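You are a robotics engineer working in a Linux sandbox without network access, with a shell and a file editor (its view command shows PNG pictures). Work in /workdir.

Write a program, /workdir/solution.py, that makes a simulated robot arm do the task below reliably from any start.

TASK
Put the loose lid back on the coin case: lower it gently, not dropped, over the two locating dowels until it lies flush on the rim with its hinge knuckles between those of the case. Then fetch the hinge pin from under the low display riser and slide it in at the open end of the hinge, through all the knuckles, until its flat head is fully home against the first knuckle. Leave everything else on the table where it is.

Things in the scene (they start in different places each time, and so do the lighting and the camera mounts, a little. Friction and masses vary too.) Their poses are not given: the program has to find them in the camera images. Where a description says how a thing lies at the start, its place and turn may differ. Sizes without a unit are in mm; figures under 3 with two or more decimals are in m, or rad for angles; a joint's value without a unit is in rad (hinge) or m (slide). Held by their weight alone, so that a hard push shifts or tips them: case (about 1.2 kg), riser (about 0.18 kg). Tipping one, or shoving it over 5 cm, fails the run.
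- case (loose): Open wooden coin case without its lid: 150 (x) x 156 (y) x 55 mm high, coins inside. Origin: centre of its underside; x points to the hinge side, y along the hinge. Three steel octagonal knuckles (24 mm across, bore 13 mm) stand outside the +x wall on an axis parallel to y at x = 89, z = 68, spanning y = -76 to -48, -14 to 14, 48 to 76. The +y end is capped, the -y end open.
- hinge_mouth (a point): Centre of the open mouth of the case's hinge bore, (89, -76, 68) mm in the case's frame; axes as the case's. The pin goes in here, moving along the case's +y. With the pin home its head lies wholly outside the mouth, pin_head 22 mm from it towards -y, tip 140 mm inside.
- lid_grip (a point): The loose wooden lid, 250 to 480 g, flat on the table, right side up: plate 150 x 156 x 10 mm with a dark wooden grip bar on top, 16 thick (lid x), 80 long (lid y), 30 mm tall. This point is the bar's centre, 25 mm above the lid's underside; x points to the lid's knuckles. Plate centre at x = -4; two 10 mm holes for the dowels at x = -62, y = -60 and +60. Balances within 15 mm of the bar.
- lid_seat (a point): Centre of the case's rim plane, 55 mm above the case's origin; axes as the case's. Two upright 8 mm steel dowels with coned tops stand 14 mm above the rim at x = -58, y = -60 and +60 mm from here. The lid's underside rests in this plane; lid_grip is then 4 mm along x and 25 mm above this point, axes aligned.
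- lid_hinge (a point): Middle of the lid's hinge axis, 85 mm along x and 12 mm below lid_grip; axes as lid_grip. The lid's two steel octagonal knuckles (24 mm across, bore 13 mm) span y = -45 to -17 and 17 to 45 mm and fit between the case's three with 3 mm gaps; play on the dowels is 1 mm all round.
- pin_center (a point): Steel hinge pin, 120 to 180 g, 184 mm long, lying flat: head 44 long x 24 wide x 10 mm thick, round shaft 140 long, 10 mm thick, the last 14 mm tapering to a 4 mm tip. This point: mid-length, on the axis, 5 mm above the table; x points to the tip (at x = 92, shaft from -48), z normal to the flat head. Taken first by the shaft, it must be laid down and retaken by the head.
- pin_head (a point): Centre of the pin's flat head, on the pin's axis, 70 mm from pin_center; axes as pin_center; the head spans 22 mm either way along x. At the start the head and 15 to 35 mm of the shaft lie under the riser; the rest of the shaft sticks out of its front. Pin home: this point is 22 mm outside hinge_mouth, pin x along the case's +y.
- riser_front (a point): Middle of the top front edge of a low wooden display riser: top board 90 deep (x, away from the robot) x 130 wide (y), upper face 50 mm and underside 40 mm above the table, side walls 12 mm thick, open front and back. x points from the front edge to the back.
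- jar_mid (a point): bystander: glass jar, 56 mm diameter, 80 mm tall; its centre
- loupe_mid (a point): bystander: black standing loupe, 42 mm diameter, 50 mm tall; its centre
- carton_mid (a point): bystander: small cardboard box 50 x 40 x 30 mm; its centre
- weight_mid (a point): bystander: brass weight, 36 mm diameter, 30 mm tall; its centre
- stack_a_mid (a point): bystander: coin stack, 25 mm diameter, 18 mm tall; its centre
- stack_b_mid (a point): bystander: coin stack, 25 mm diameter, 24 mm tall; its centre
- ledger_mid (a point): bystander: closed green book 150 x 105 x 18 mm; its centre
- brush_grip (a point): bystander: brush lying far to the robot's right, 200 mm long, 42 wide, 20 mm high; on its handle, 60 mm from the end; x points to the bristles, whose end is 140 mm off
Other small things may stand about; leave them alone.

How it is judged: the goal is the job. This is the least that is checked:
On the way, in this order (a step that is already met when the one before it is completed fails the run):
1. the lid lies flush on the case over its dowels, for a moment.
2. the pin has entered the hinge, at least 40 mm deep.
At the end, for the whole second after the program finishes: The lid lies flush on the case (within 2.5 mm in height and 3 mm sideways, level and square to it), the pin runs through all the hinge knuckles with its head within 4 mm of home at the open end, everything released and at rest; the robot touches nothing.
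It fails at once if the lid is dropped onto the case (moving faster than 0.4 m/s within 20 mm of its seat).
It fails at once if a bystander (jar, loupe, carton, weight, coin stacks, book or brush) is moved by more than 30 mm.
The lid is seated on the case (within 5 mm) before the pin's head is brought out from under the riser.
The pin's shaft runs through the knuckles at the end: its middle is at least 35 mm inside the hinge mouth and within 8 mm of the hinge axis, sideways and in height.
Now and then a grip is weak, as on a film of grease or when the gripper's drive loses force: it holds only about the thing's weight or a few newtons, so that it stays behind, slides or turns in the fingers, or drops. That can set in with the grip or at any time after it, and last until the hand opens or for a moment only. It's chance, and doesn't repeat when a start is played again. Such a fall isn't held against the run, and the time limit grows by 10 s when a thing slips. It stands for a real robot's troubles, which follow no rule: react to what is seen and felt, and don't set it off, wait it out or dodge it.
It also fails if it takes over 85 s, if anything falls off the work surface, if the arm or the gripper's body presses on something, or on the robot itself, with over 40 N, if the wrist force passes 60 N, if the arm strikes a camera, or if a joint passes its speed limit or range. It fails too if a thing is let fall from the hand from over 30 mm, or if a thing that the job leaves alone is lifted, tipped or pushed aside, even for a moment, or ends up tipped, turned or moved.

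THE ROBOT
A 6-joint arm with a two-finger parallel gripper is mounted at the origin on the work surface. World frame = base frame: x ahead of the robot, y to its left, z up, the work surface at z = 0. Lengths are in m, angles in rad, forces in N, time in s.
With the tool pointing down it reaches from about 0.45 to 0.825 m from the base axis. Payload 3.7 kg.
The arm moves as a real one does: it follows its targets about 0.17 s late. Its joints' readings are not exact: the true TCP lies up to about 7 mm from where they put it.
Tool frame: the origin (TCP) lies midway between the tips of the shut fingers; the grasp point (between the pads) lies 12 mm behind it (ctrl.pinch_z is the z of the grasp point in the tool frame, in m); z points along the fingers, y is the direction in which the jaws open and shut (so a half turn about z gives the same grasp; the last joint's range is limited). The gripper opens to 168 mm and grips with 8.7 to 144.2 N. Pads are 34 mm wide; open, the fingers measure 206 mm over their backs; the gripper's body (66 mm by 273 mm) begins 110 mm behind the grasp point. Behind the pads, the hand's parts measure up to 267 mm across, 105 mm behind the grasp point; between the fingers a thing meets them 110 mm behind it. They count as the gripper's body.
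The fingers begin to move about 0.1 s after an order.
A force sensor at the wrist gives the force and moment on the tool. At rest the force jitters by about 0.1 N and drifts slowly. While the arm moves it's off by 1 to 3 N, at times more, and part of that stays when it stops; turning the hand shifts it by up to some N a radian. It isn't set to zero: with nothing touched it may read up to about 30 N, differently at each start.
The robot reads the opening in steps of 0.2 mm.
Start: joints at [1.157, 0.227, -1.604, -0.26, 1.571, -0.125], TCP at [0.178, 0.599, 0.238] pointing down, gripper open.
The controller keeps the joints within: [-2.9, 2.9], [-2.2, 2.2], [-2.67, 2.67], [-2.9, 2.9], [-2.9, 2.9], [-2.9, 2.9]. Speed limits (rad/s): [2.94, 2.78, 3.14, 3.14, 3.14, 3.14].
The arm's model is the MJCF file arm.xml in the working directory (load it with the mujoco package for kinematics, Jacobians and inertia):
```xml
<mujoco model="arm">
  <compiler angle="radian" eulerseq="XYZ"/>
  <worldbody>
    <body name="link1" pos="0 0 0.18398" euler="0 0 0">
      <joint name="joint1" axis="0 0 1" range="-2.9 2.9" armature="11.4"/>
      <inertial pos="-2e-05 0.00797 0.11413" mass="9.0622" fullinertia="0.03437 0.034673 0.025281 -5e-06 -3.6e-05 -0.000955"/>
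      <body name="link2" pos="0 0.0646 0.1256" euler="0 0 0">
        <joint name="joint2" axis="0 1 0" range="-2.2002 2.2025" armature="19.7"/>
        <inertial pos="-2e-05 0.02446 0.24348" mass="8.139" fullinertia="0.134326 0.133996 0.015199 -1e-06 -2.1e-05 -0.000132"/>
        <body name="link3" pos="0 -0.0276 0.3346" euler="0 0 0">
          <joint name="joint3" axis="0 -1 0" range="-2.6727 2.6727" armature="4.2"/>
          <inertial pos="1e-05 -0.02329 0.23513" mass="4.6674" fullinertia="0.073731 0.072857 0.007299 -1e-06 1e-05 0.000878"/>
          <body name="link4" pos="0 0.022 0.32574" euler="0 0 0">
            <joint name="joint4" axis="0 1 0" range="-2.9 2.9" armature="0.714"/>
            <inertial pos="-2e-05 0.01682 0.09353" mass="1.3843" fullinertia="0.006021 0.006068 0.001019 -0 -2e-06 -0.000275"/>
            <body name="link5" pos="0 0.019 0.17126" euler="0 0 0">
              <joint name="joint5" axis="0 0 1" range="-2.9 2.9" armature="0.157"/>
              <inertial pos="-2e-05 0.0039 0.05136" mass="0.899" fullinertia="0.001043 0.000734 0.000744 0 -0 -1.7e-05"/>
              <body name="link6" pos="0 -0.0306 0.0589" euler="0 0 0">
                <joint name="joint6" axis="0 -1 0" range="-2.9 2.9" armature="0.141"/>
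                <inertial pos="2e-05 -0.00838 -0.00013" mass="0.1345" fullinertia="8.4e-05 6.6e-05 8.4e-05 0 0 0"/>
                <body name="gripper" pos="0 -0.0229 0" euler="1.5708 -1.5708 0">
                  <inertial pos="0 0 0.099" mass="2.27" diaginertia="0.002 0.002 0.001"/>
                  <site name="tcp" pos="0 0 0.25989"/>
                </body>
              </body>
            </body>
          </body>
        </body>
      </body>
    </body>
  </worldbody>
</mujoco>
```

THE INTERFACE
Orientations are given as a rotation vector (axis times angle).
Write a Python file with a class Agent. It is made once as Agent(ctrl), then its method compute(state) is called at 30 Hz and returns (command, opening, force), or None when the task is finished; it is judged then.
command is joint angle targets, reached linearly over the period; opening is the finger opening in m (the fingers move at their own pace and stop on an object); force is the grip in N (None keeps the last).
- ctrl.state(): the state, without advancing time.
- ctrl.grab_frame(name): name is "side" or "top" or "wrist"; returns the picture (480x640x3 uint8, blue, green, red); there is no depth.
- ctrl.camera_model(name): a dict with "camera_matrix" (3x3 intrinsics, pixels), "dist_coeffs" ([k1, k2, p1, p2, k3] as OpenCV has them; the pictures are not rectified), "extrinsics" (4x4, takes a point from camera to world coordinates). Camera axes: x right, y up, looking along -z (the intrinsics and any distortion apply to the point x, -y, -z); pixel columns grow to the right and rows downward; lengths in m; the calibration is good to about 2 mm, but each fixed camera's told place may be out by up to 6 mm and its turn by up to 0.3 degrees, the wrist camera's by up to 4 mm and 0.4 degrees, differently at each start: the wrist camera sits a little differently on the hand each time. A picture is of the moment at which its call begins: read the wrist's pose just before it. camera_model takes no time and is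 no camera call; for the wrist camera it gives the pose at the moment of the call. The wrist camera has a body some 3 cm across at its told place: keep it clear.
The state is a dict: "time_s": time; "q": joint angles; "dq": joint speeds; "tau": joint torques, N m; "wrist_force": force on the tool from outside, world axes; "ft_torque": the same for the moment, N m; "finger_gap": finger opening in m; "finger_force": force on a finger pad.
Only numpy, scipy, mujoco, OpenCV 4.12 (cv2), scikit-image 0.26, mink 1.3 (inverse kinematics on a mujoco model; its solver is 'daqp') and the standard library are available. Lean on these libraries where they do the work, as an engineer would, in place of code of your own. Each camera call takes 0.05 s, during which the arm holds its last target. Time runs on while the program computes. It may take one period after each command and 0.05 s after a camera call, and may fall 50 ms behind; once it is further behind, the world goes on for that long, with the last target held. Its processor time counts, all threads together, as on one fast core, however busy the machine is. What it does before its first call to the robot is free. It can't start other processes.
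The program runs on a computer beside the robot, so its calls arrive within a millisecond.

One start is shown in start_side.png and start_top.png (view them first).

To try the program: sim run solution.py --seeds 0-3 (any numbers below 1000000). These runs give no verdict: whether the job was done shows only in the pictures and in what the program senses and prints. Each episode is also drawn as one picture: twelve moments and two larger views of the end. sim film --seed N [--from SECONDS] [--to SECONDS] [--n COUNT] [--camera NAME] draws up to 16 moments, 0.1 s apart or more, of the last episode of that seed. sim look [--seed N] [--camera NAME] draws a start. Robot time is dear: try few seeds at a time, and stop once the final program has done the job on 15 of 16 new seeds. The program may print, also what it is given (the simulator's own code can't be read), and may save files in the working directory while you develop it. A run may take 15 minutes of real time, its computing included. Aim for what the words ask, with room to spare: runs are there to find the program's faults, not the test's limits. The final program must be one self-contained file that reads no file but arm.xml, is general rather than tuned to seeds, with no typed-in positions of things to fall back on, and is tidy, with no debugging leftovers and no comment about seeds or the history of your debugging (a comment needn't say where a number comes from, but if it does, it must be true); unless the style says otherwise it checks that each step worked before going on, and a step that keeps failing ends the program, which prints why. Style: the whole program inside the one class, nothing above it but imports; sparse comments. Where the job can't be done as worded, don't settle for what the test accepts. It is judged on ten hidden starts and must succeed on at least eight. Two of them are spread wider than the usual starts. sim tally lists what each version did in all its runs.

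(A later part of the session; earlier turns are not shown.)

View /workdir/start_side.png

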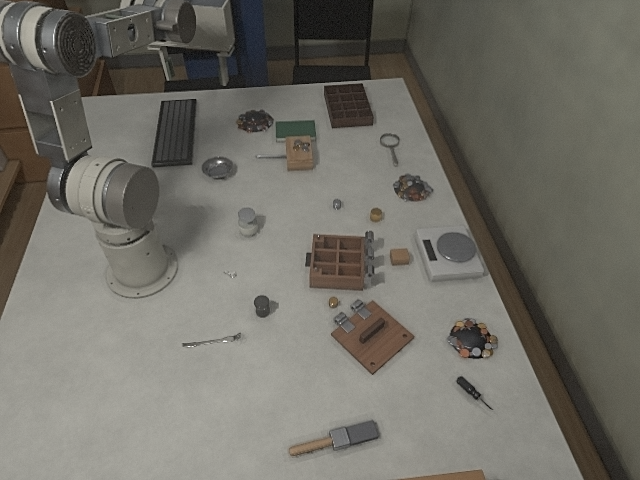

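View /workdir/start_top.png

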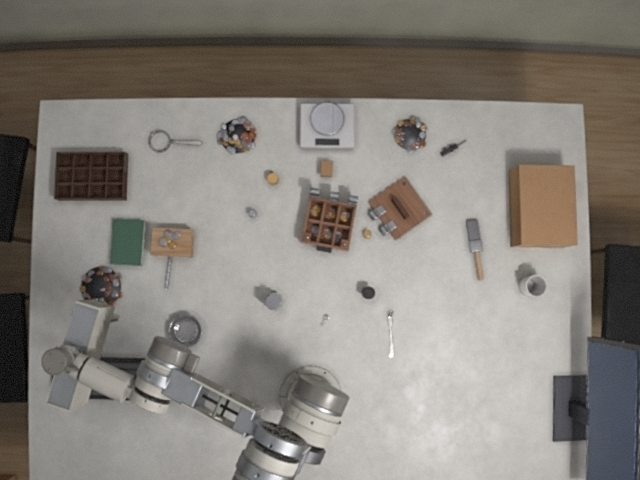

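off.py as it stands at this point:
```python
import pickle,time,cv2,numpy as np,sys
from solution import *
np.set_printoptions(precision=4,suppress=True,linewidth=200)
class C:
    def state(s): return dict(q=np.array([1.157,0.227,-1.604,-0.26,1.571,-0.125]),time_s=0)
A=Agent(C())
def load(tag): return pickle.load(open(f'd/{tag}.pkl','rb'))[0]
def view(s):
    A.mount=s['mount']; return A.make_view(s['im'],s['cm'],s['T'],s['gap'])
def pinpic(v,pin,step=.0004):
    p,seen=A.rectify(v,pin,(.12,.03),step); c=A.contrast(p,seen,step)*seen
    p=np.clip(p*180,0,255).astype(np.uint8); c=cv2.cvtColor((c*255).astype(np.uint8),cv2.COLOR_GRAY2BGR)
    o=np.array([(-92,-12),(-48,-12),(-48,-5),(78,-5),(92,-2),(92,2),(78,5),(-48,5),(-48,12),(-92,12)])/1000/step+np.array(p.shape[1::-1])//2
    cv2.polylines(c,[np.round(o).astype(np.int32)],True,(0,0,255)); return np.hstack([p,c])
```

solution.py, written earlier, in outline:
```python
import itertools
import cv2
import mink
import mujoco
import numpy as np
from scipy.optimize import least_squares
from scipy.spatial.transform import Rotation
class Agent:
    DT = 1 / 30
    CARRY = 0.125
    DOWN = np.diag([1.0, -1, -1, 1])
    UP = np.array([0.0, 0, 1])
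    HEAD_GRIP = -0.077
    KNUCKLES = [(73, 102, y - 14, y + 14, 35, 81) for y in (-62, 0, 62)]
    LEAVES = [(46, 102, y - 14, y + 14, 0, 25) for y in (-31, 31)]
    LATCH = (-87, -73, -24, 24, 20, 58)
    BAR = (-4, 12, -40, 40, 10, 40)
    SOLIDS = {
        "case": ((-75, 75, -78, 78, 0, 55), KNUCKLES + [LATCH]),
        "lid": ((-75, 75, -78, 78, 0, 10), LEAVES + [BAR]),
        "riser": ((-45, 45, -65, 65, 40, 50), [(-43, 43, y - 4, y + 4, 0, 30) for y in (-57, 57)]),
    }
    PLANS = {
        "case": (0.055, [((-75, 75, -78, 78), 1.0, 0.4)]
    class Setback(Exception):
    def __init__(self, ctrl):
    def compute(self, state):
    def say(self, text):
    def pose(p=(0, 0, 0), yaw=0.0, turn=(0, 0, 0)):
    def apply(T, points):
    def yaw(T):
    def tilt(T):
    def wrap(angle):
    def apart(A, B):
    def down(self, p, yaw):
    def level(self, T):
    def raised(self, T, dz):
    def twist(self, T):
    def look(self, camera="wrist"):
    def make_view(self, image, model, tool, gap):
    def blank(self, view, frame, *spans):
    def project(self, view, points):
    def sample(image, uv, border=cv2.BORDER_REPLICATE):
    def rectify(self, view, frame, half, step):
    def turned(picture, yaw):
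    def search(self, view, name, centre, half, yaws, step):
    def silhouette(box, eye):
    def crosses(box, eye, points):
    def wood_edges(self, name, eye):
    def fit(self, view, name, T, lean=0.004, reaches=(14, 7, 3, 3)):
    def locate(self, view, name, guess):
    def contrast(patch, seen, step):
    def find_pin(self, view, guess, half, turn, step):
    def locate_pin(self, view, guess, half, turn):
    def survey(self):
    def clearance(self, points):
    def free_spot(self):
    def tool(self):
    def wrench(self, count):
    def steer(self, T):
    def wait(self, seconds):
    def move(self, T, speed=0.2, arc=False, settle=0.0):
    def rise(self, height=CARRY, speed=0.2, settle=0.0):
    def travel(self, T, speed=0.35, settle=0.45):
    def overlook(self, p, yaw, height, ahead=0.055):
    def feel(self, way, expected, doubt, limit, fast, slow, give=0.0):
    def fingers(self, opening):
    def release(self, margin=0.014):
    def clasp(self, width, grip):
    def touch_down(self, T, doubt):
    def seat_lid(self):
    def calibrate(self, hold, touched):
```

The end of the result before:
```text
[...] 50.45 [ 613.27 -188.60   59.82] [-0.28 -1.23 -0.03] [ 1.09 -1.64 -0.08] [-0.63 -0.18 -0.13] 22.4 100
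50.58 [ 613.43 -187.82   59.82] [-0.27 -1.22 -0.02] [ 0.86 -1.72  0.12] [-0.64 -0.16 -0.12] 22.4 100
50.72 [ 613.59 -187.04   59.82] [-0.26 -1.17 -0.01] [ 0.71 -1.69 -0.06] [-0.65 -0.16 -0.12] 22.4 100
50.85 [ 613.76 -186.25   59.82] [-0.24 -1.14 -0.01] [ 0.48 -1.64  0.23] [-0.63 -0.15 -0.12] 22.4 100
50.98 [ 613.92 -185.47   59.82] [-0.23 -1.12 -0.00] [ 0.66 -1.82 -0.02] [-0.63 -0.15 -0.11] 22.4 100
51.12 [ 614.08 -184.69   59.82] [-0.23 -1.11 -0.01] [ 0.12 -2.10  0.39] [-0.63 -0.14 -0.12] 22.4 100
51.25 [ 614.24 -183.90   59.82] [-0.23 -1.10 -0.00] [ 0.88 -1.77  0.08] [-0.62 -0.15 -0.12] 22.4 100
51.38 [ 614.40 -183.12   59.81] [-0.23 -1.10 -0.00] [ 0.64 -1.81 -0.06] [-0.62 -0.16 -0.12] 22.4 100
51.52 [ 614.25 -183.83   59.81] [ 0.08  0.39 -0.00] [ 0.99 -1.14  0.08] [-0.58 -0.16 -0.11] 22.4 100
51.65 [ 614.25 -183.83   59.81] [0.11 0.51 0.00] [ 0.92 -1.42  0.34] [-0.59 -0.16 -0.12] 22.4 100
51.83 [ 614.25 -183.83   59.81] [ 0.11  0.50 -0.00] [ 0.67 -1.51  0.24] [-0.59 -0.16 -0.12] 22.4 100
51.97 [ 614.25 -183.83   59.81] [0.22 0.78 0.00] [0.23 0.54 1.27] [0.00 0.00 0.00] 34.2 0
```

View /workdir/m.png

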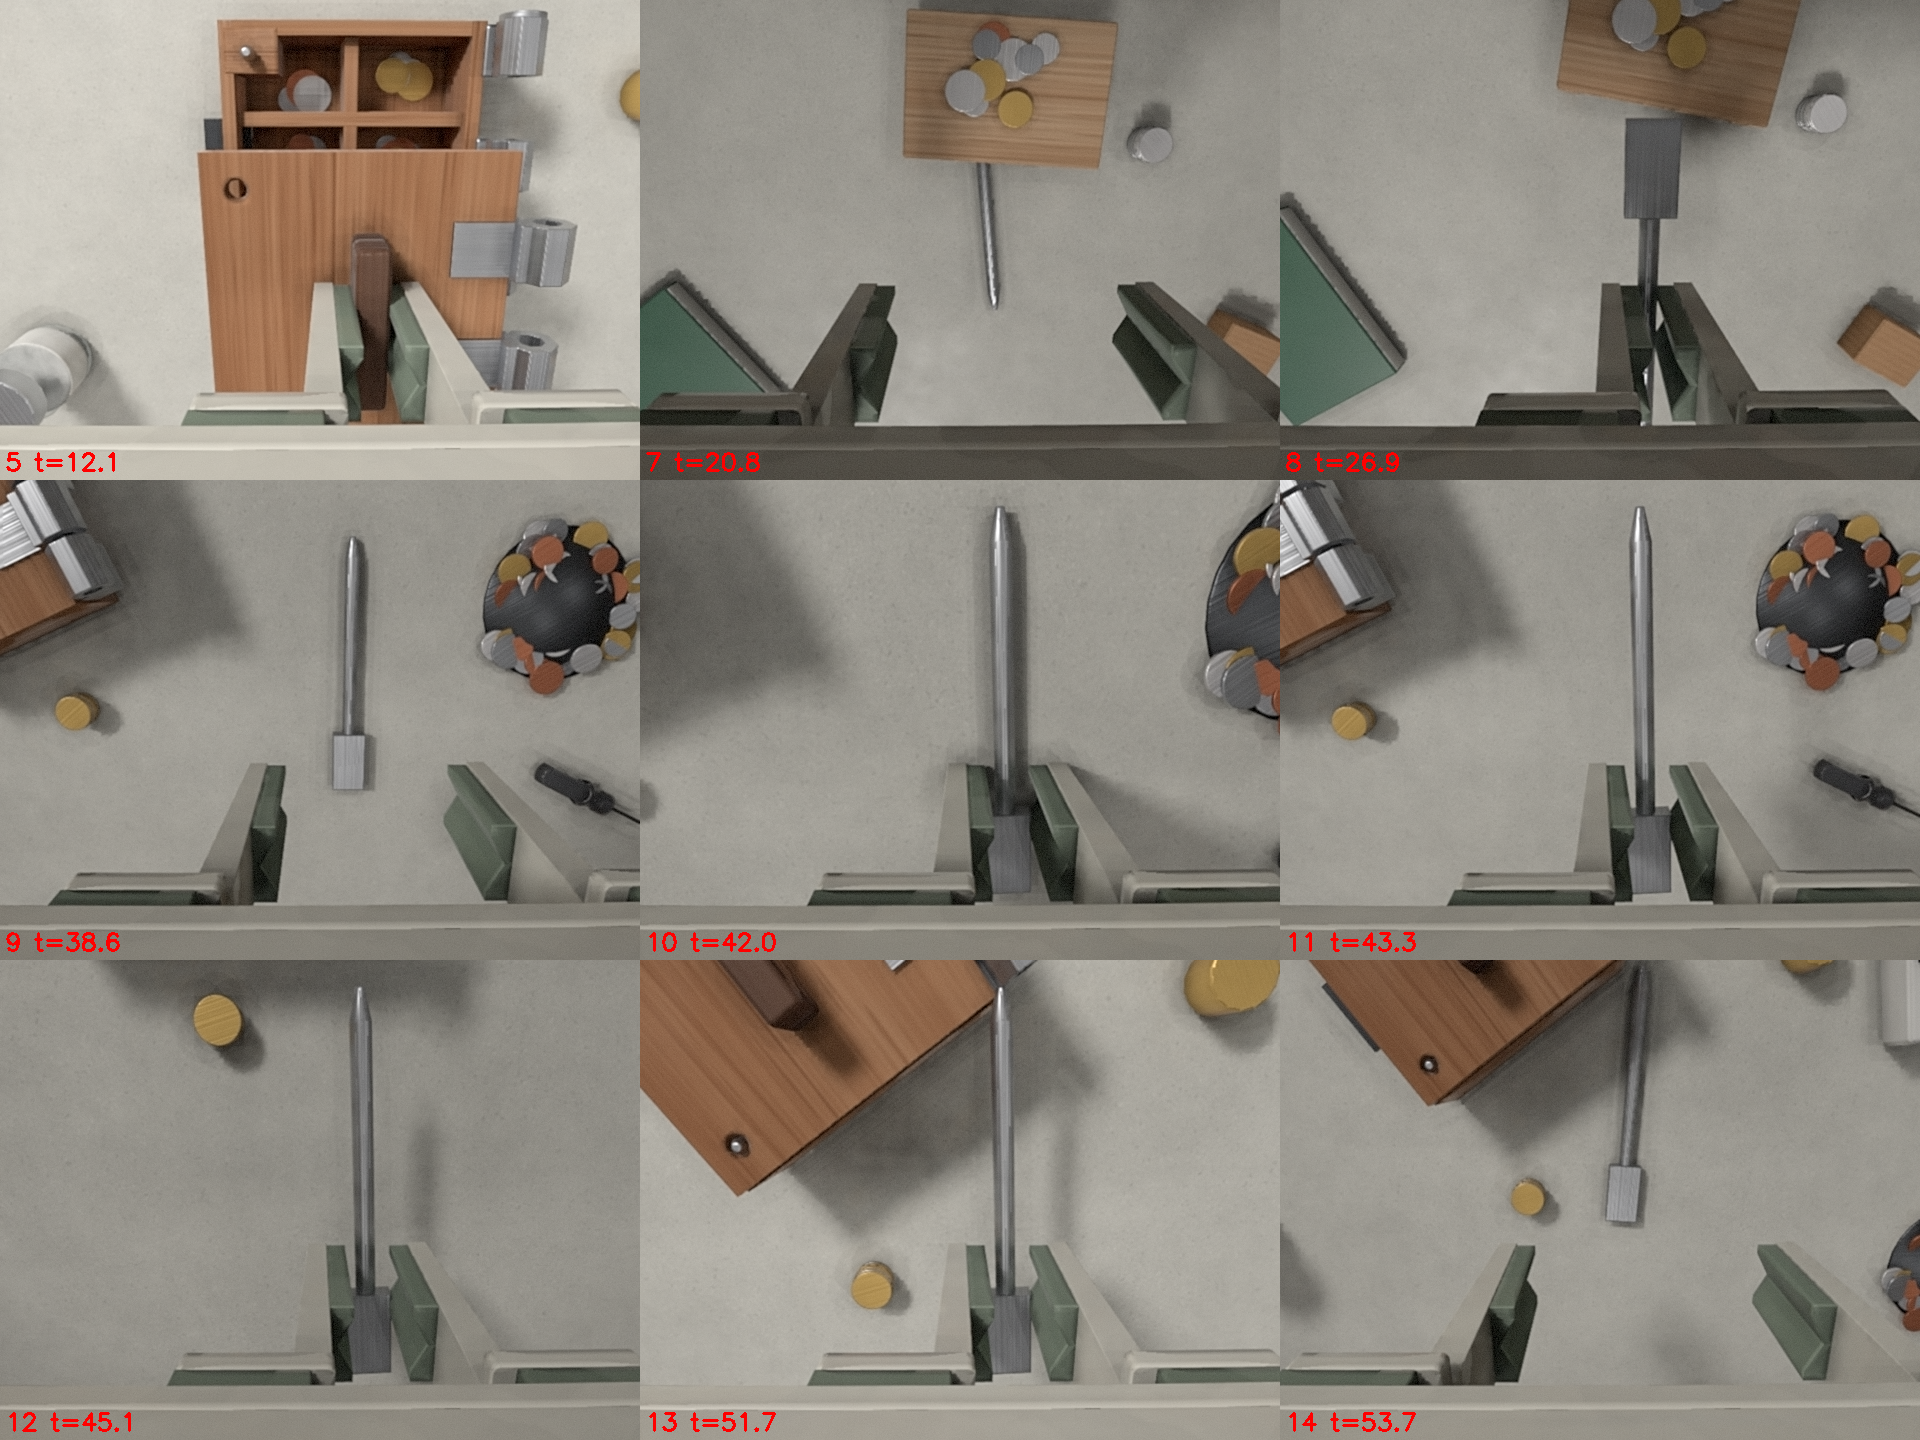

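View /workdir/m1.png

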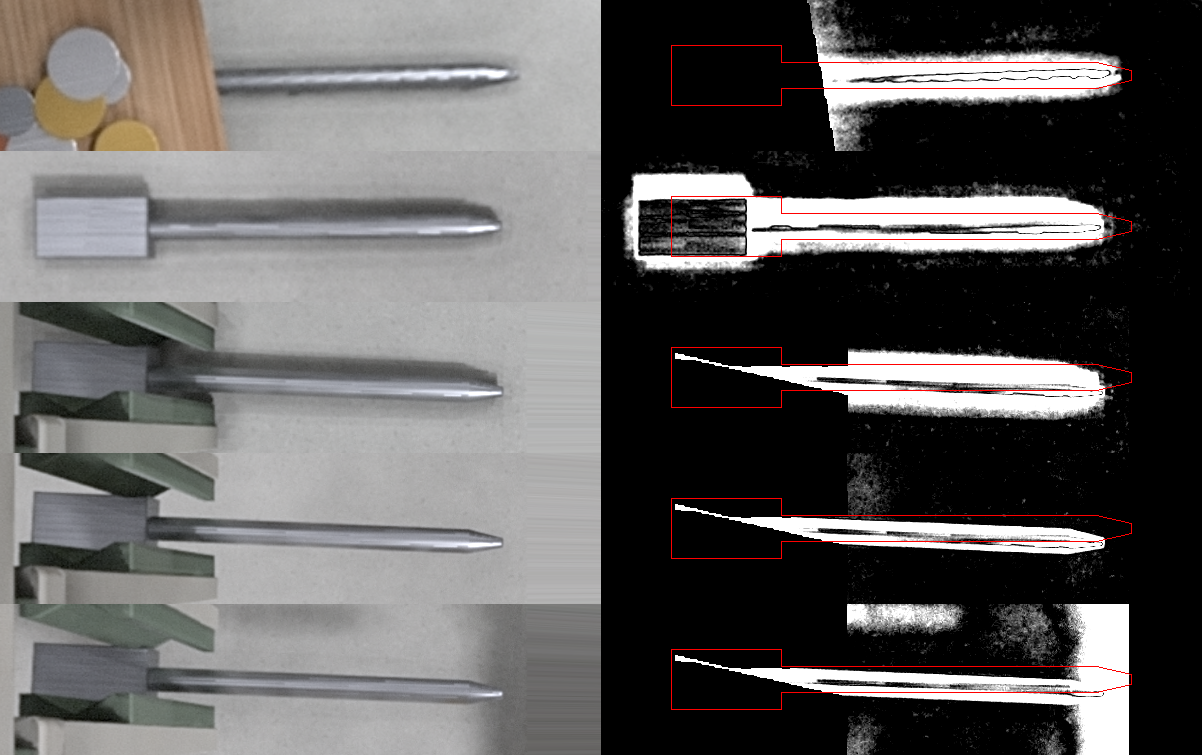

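```bash
cd /workdir; python - <<'E'
from off import *
S=load('5342'); rows=[]
for i in (7,9,12,14):
    v=view(S[i]); I=cv2.GaussianBlur(v['image'],(0,0),1.2); b,g,r=cv2.split(I)
    blue=(b-(g+r)/2)/(I.mean(2)+.02); G=np.log(cv2.GaussianBlur(v['image'].mean(2),(0,0),.7)+.05)
    e=np.hypot(cv2.Sobel(G,-1,1,0),cv2.Sobel(G,-1,0,1))/8
    f=lambda x: cv2.cvtColor(np.clip(x*255,0,255).astype(np.uint8),cv2.COLOR_GRAY2BGR)
    rows.append(np.hstack([S[i]['im'],f(.25+blue*4),f(e*8)])[:400])
cv2.imwrite('m.png',np.vstack(rows))
E
```

View /workdir/m.png

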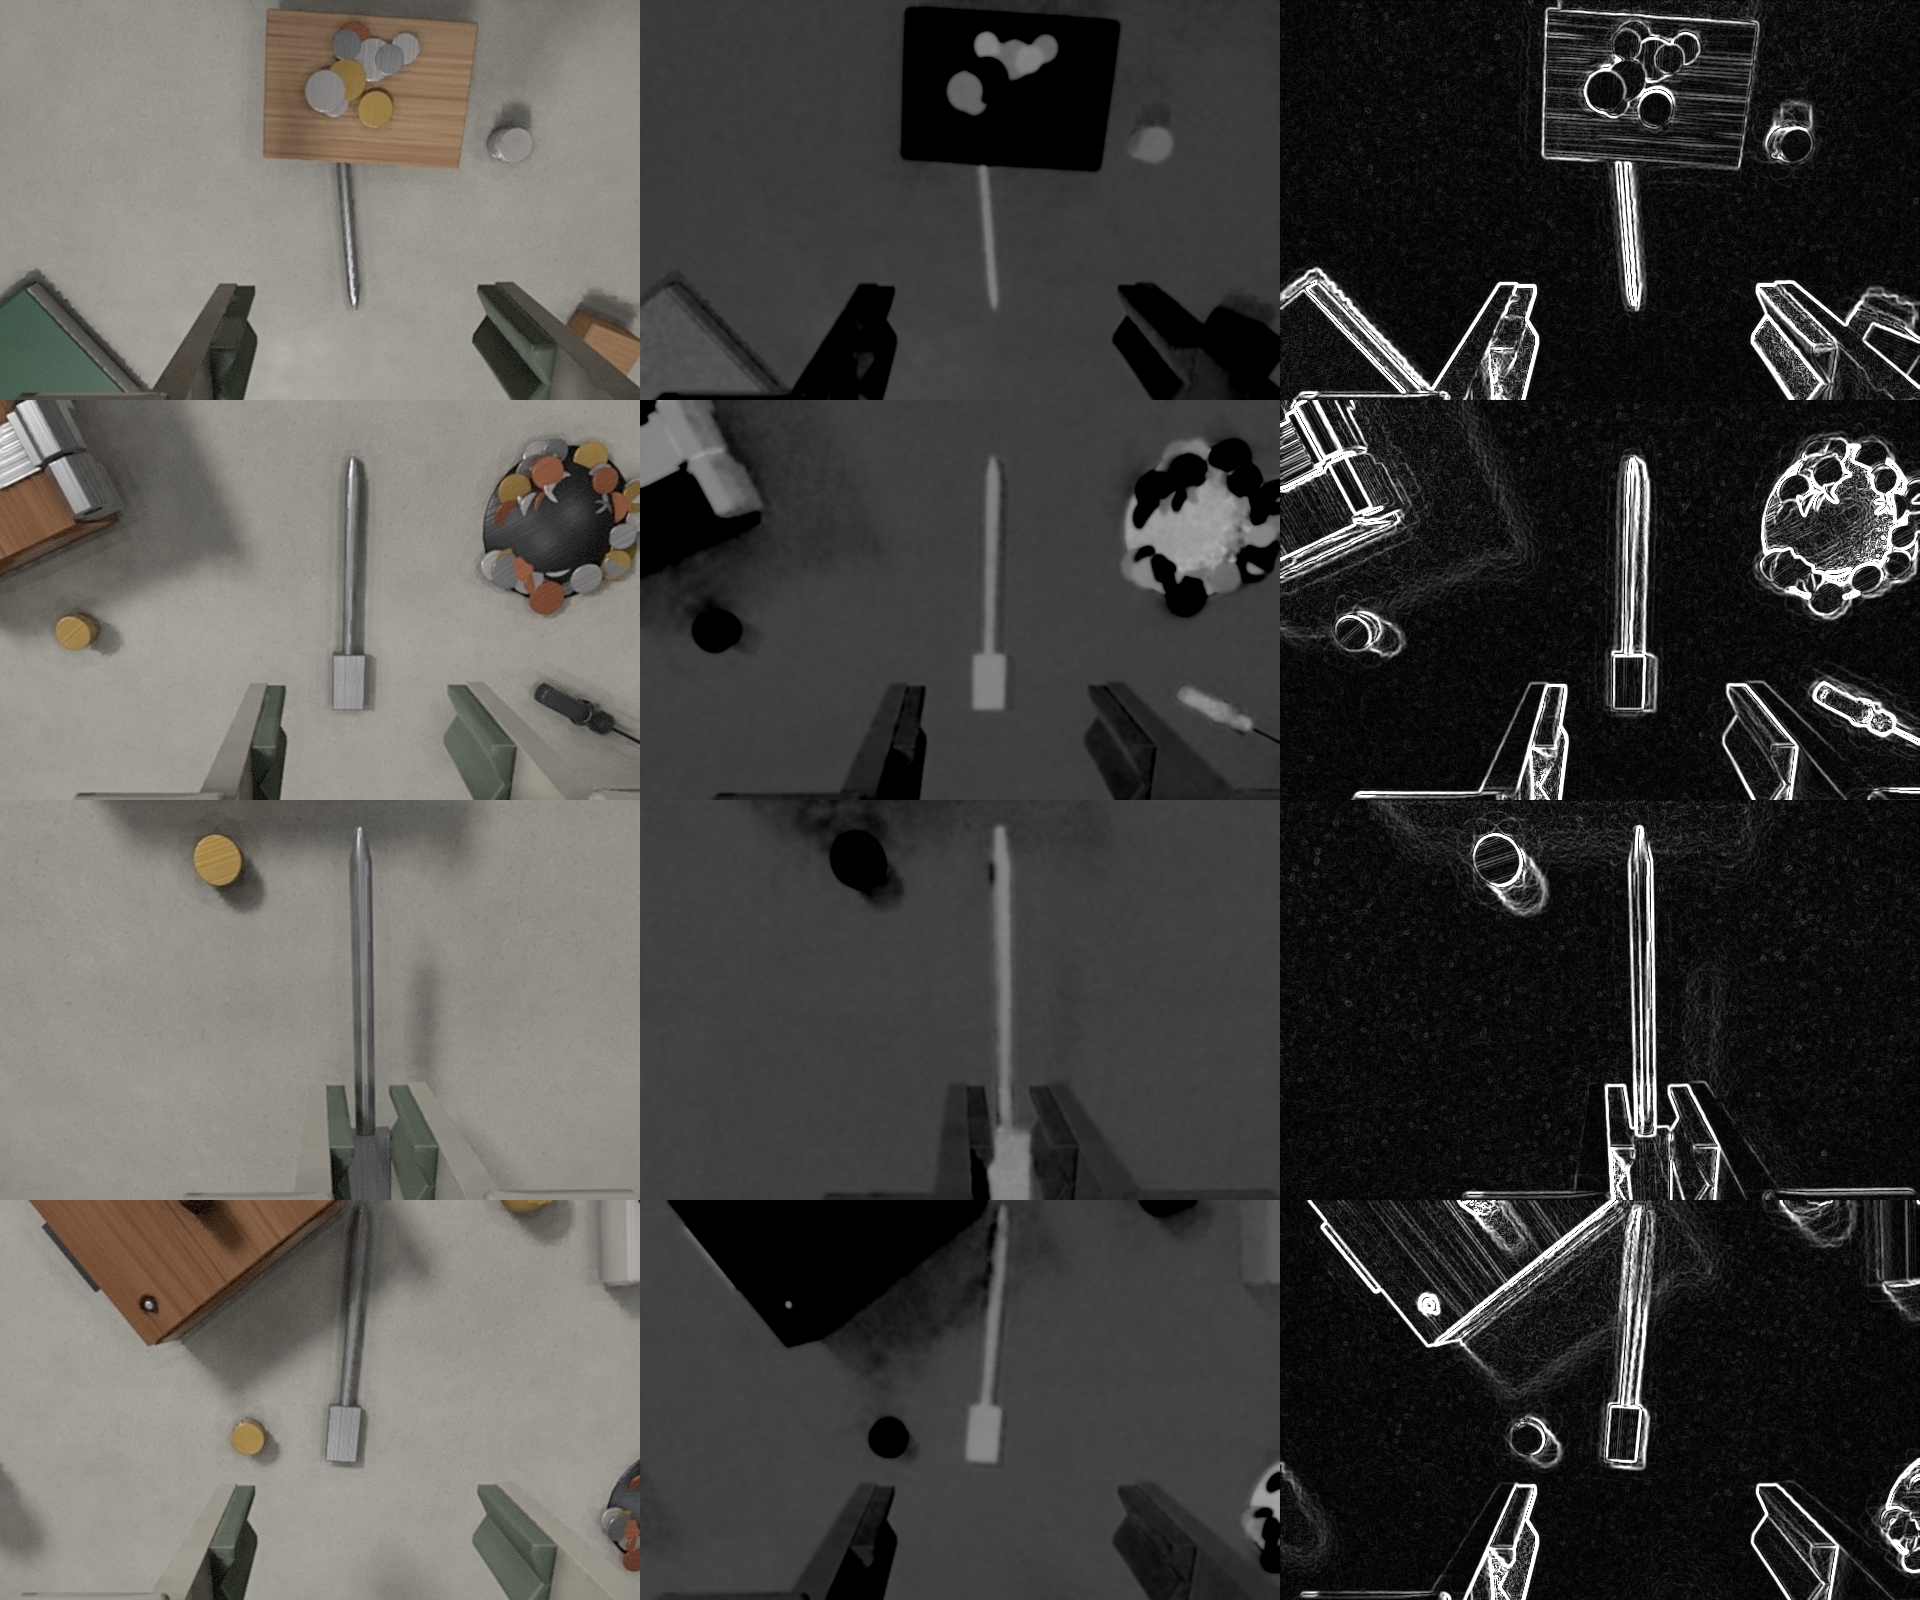

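```bash
cd /workdir; for s in $(seq 30 129); do sim look --seed $s --camera top >/dev/null; done; ls pics | wc -l; cat > t3.py <<'E'
import pickle,time,cv2,numpy as np,sys,glob
from solution import *
sh={s['name']:s for s in pickle.load(open('d/p1.pkl','rb'))[0]}
class C:
    def state(s): return sh['top']['st']
    def camera_model(s,n): return sh['top']['cm']
    def grab_frame(s,n): return im
A=Agent(C()); sc=[]; A.say=lambda t: sc.append(float(t.split()[1])); P=[];H=[];B=[];X=[]
for f in sorted(glob.glob('pics/look_*.png'),key=lambda f:int(f[10:-4])):
    if f=='pics/look_7.png': continue
    im=cv2.imread(f); A.survey(); v=A.look('top')
    p,_=A.rectify(v,A.lid@A.pose((.06,.031,.012)),(.006,.006),.002); b,g,r=p.reshape(-1,3).mean(0); B.append((b-(g+r)/2)/p.mean())
    P.append(A.rectify(v,A.riser@A.pose((-.15,0,.005)),(.16,.1),.002)[0]); H.append(A.rectify(v,A.case@A.pose((.089,-.2,.06),np.pi/2),(.16,.1),.002)[0])
    X.append([*A.case[:2,3],np.degrees(A.yaw(A.case)),np.hypot(*A.lid[:2,3]),np.hypot(*A.riser[:2,3]),np.degrees(A.yaw(A.riser)),np.hypot(*A.apply(A.riser,(-.17,0,0))[:2])])
np.set_printoptions(precision=3,suppress=True); print('blue',np.percentile(B,[0,5,50,95,100])); print(np.reshape(sc,(-1,3)).min(0)); print(np.min(X,0),np.max(X,0))
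f=lambda a:np.clip(a*190,0,255).astype(np.uint8)
for n,Q in (('m0',P),('m1',H)):
    Q=[f(q) for q in Q]
    cv2.imwrite(n+'.png',np.vstack([np.hstack(Q[r*10:r*10+10]) for r in range(13)]))
E
python t3.py
```

View /workdir/m0.png

View /workdir/m1.png

```text
134
blue [-0.036 -0.01   0.027  0.066  0.077]
[0.8  0.65 0.41]
[  0.41   -0.13  -12.      0.476   0.553 -35.      0.429] [ 0.655  0.11  12.     0.743  0.918 35.     0.751]
```

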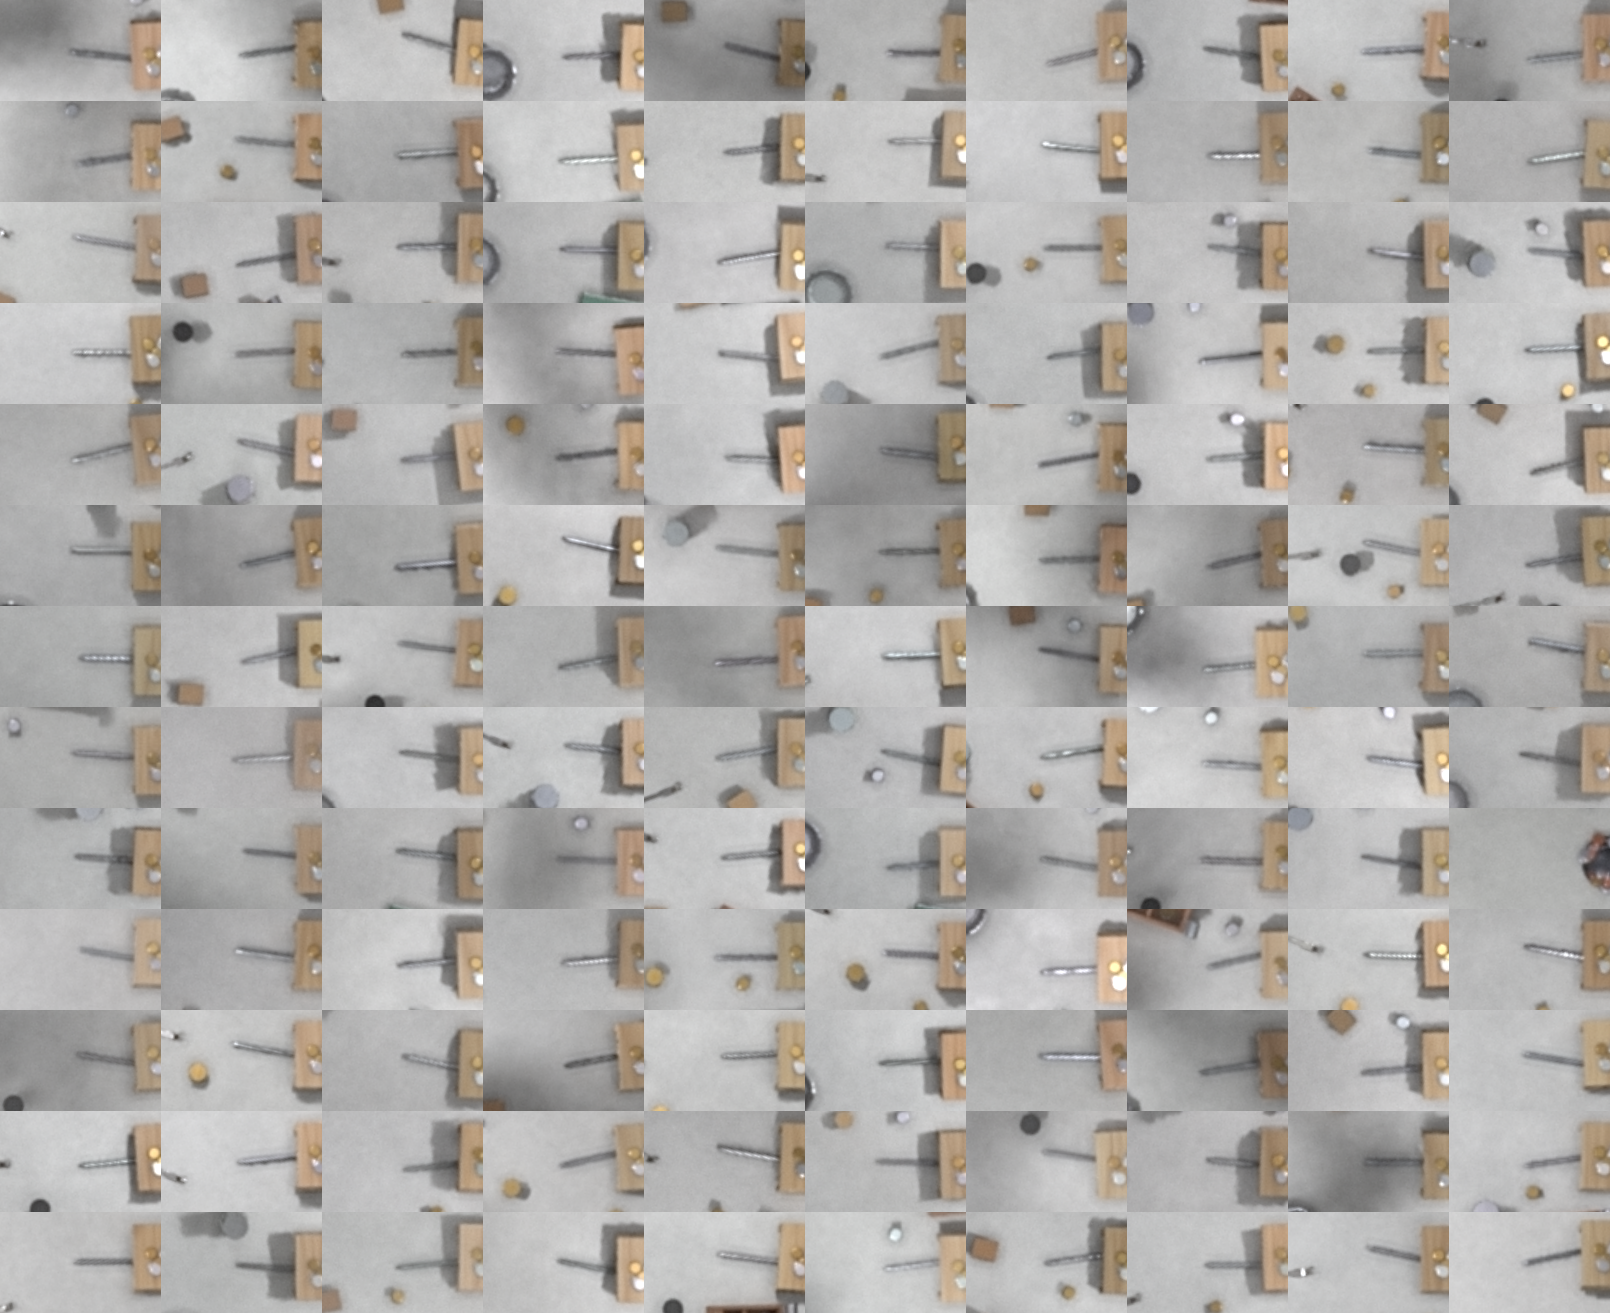

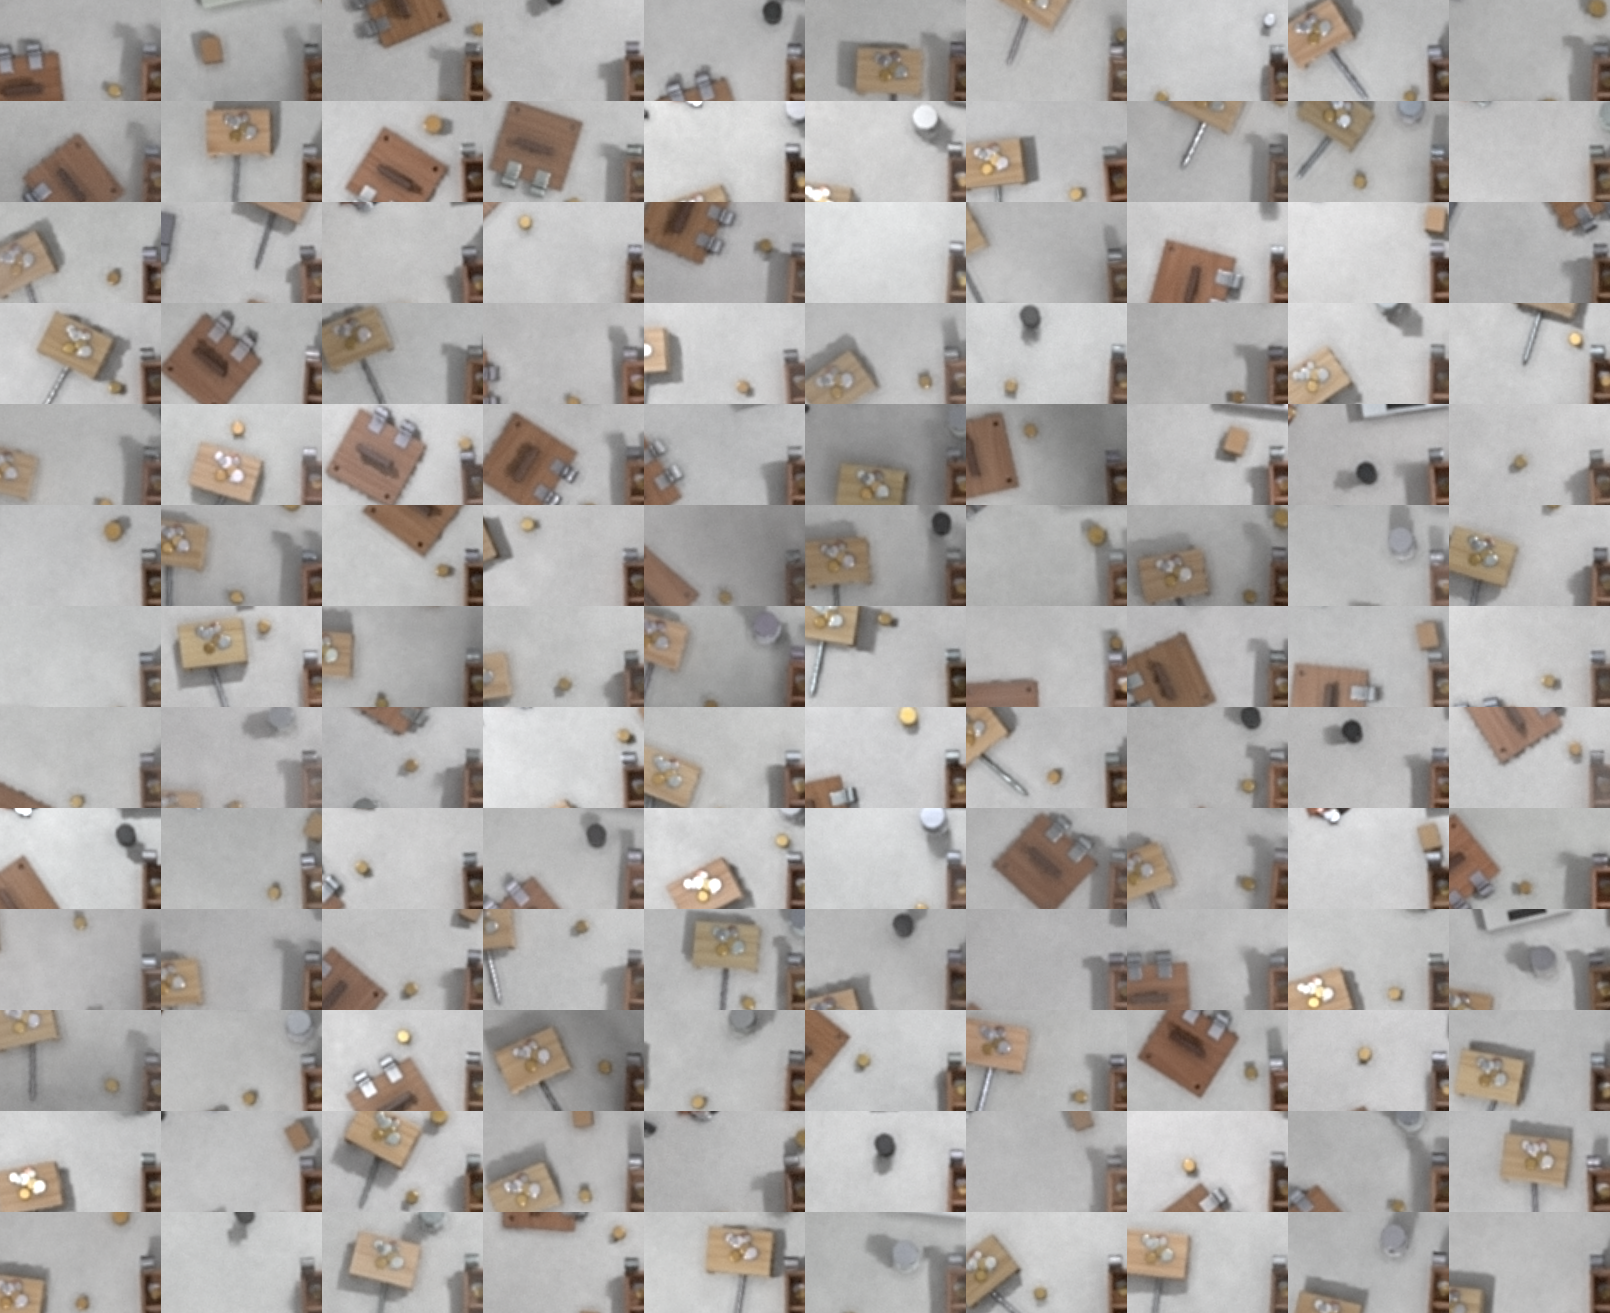

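```bash
cd /workdir; for s in 99 58 125 128 64 89; do sim look --seed $s --camera side; done; python - <<'E'
import cv2,numpy as np
o=[]
for j,s in enumerate((99,58,125,128,64,89)):
    t=cv2.imread(f'pics/look_{s+2}.png'); d=cv2.imread(f'pics/look_{132+j}.png')
    a=cv2.resize(t[110:290,230:470] if s!=89 else t[60:330,130:490],(480,360),interpolation=cv2.INTER_CUBIC); b=cv2.resize(d[170:350,260:500],(480,360),interpolation=cv2.INTER_CUBIC); cv2.putText(a,str(s),(5,30),0,1,(0,0,255),2); o.append(np.hstack([a,b]))
cv2.imwrite('m.png',np.vstack([np.hstack(o[i:i+2]) for i in (0,2,4)]))
E
```

View /workdir/m.png

```text
picture: /workdir/pics/look_132.png
picture: /workdir/pics/look_133.png
picture: /workdir/pics/look_134.png
picture: /workdir/pics/look_135.png
picture: /workdir/pics/look_136.png
picture: /workdir/pics/look_137.png
```

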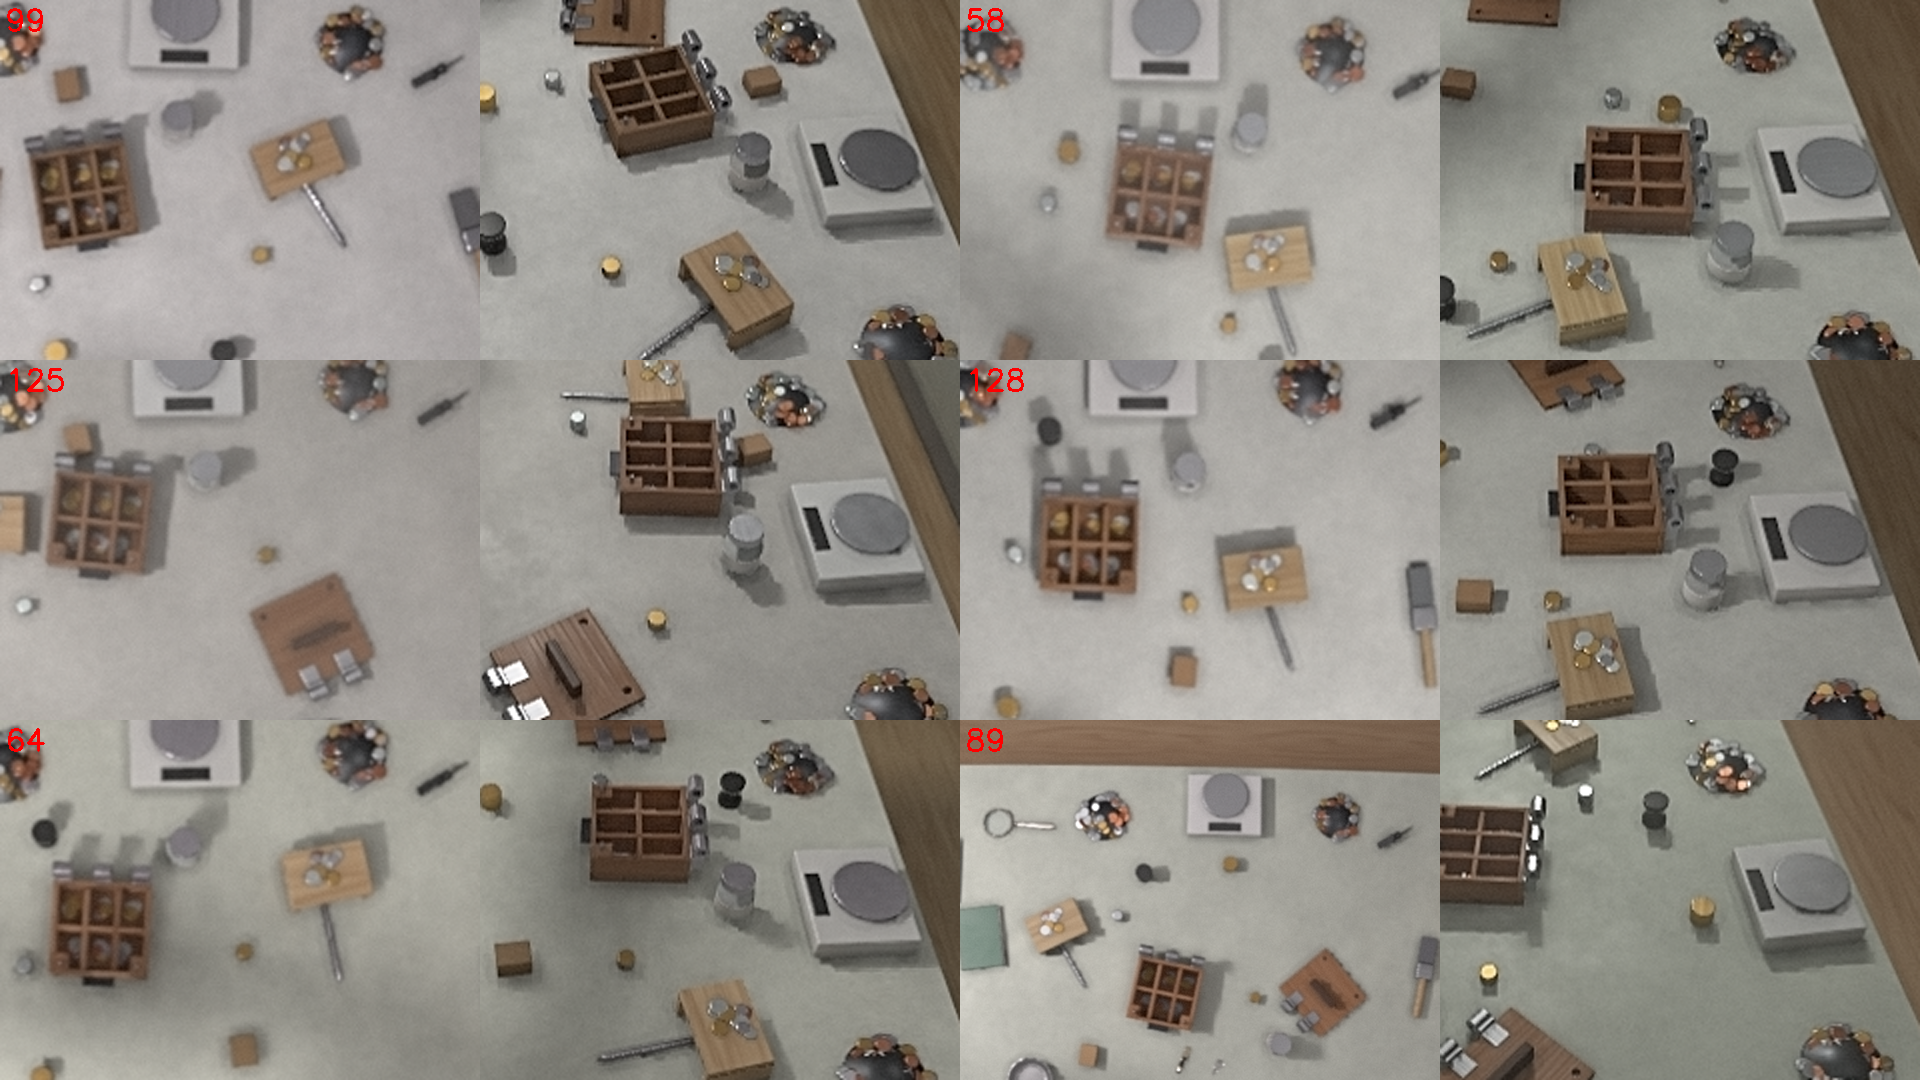

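```bash
cd /workdir; python - <<'E'
import pickle,cv2,numpy as np
from off import *
cm=pickle.load(open('d/p1.pkl','rb'))[0][0]['cm']; o=[]
for s in (99,58,125,128,6,29,15,18):
    v=A.make_view(cv2.imread(f'pics/look_{s+2}.png'),cm,None,0)
    p,_=A.rectify(v,A.pose((.56,0,.03),-np.pi/2),(.42,.27),.0027); p=p[::-1]; I=cv2.GaussianBlur(p,(0,0),1.0); b,g,r=cv2.split(I)
    blue=(b-(g+r)/2)/(I.mean(2)+.02); blue-=cv2.medianBlur(np.clip(blue*1000+128,0,255).astype(np.uint8),61)/1000-.128
    f=lambda x: cv2.cvtColor(np.clip(x*255,0,255).astype(np.uint8),cv2.COLOR_GRAY2BGR)
    m=np.clip(p*190,0,255).astype(np.uint8); k=m.copy(); k[blue>.025]=(255,0,0); k[blue<-.1]=(0,0,255); k[(I.mean(2)<.3)]=(0,255,0)
    o.append(np.hstack([m,f(.4+blue*6),k]))
cv2.imwrite('m.png',np.vstack([np.hstack(o[i:i+2]) for i in (0,2,4,6)]))
E
```

View /workdir/m.png

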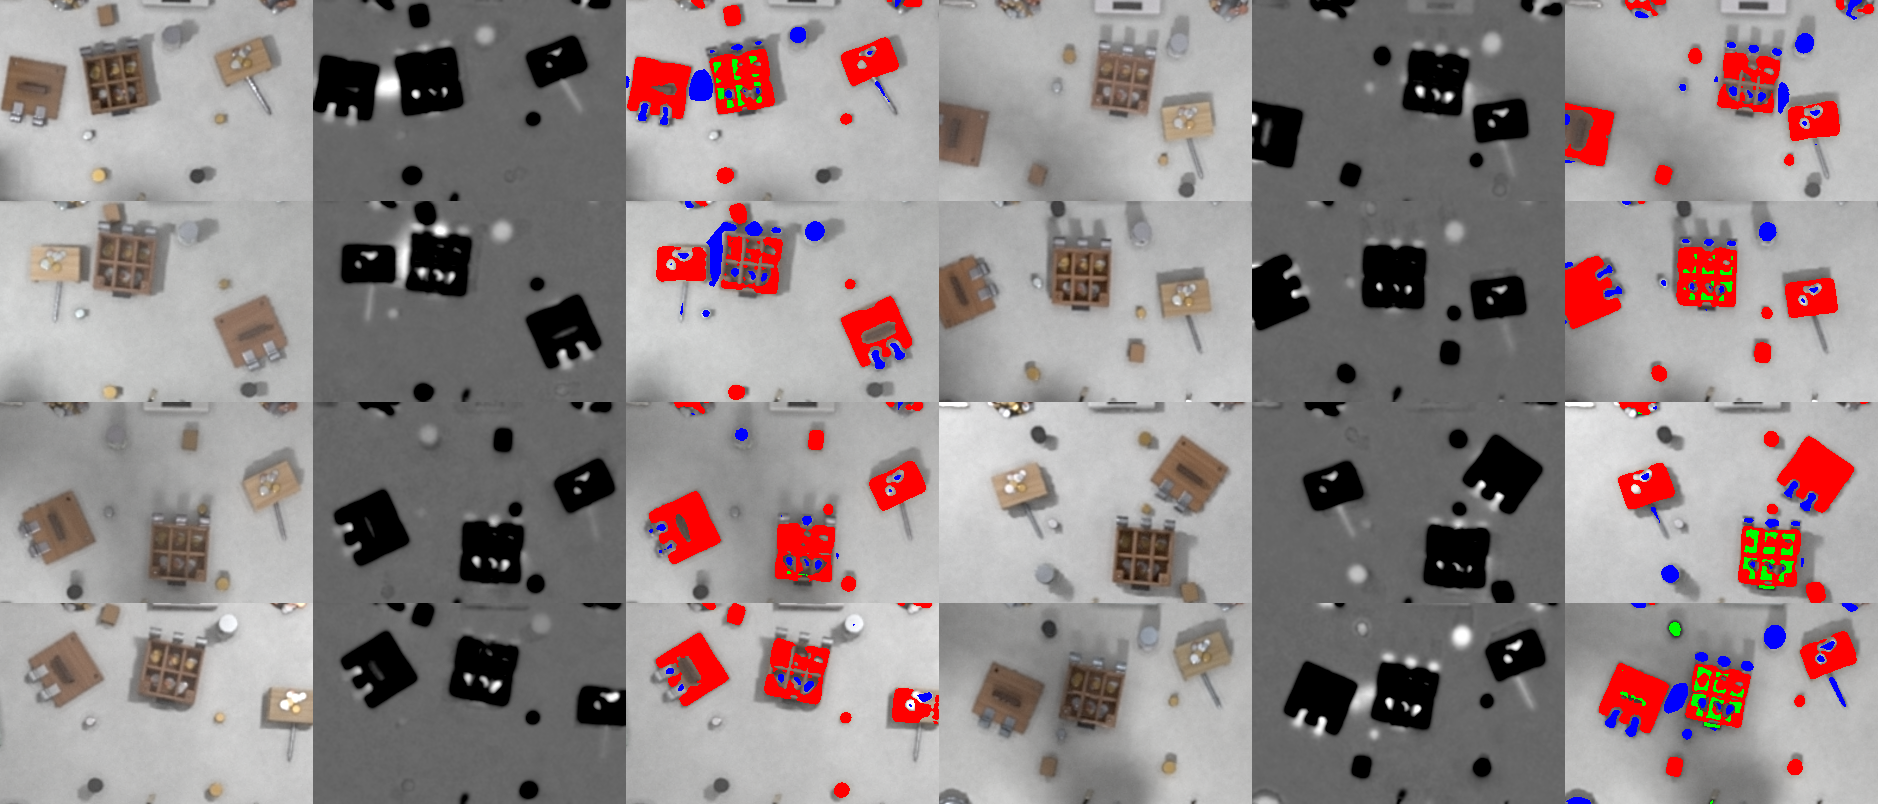

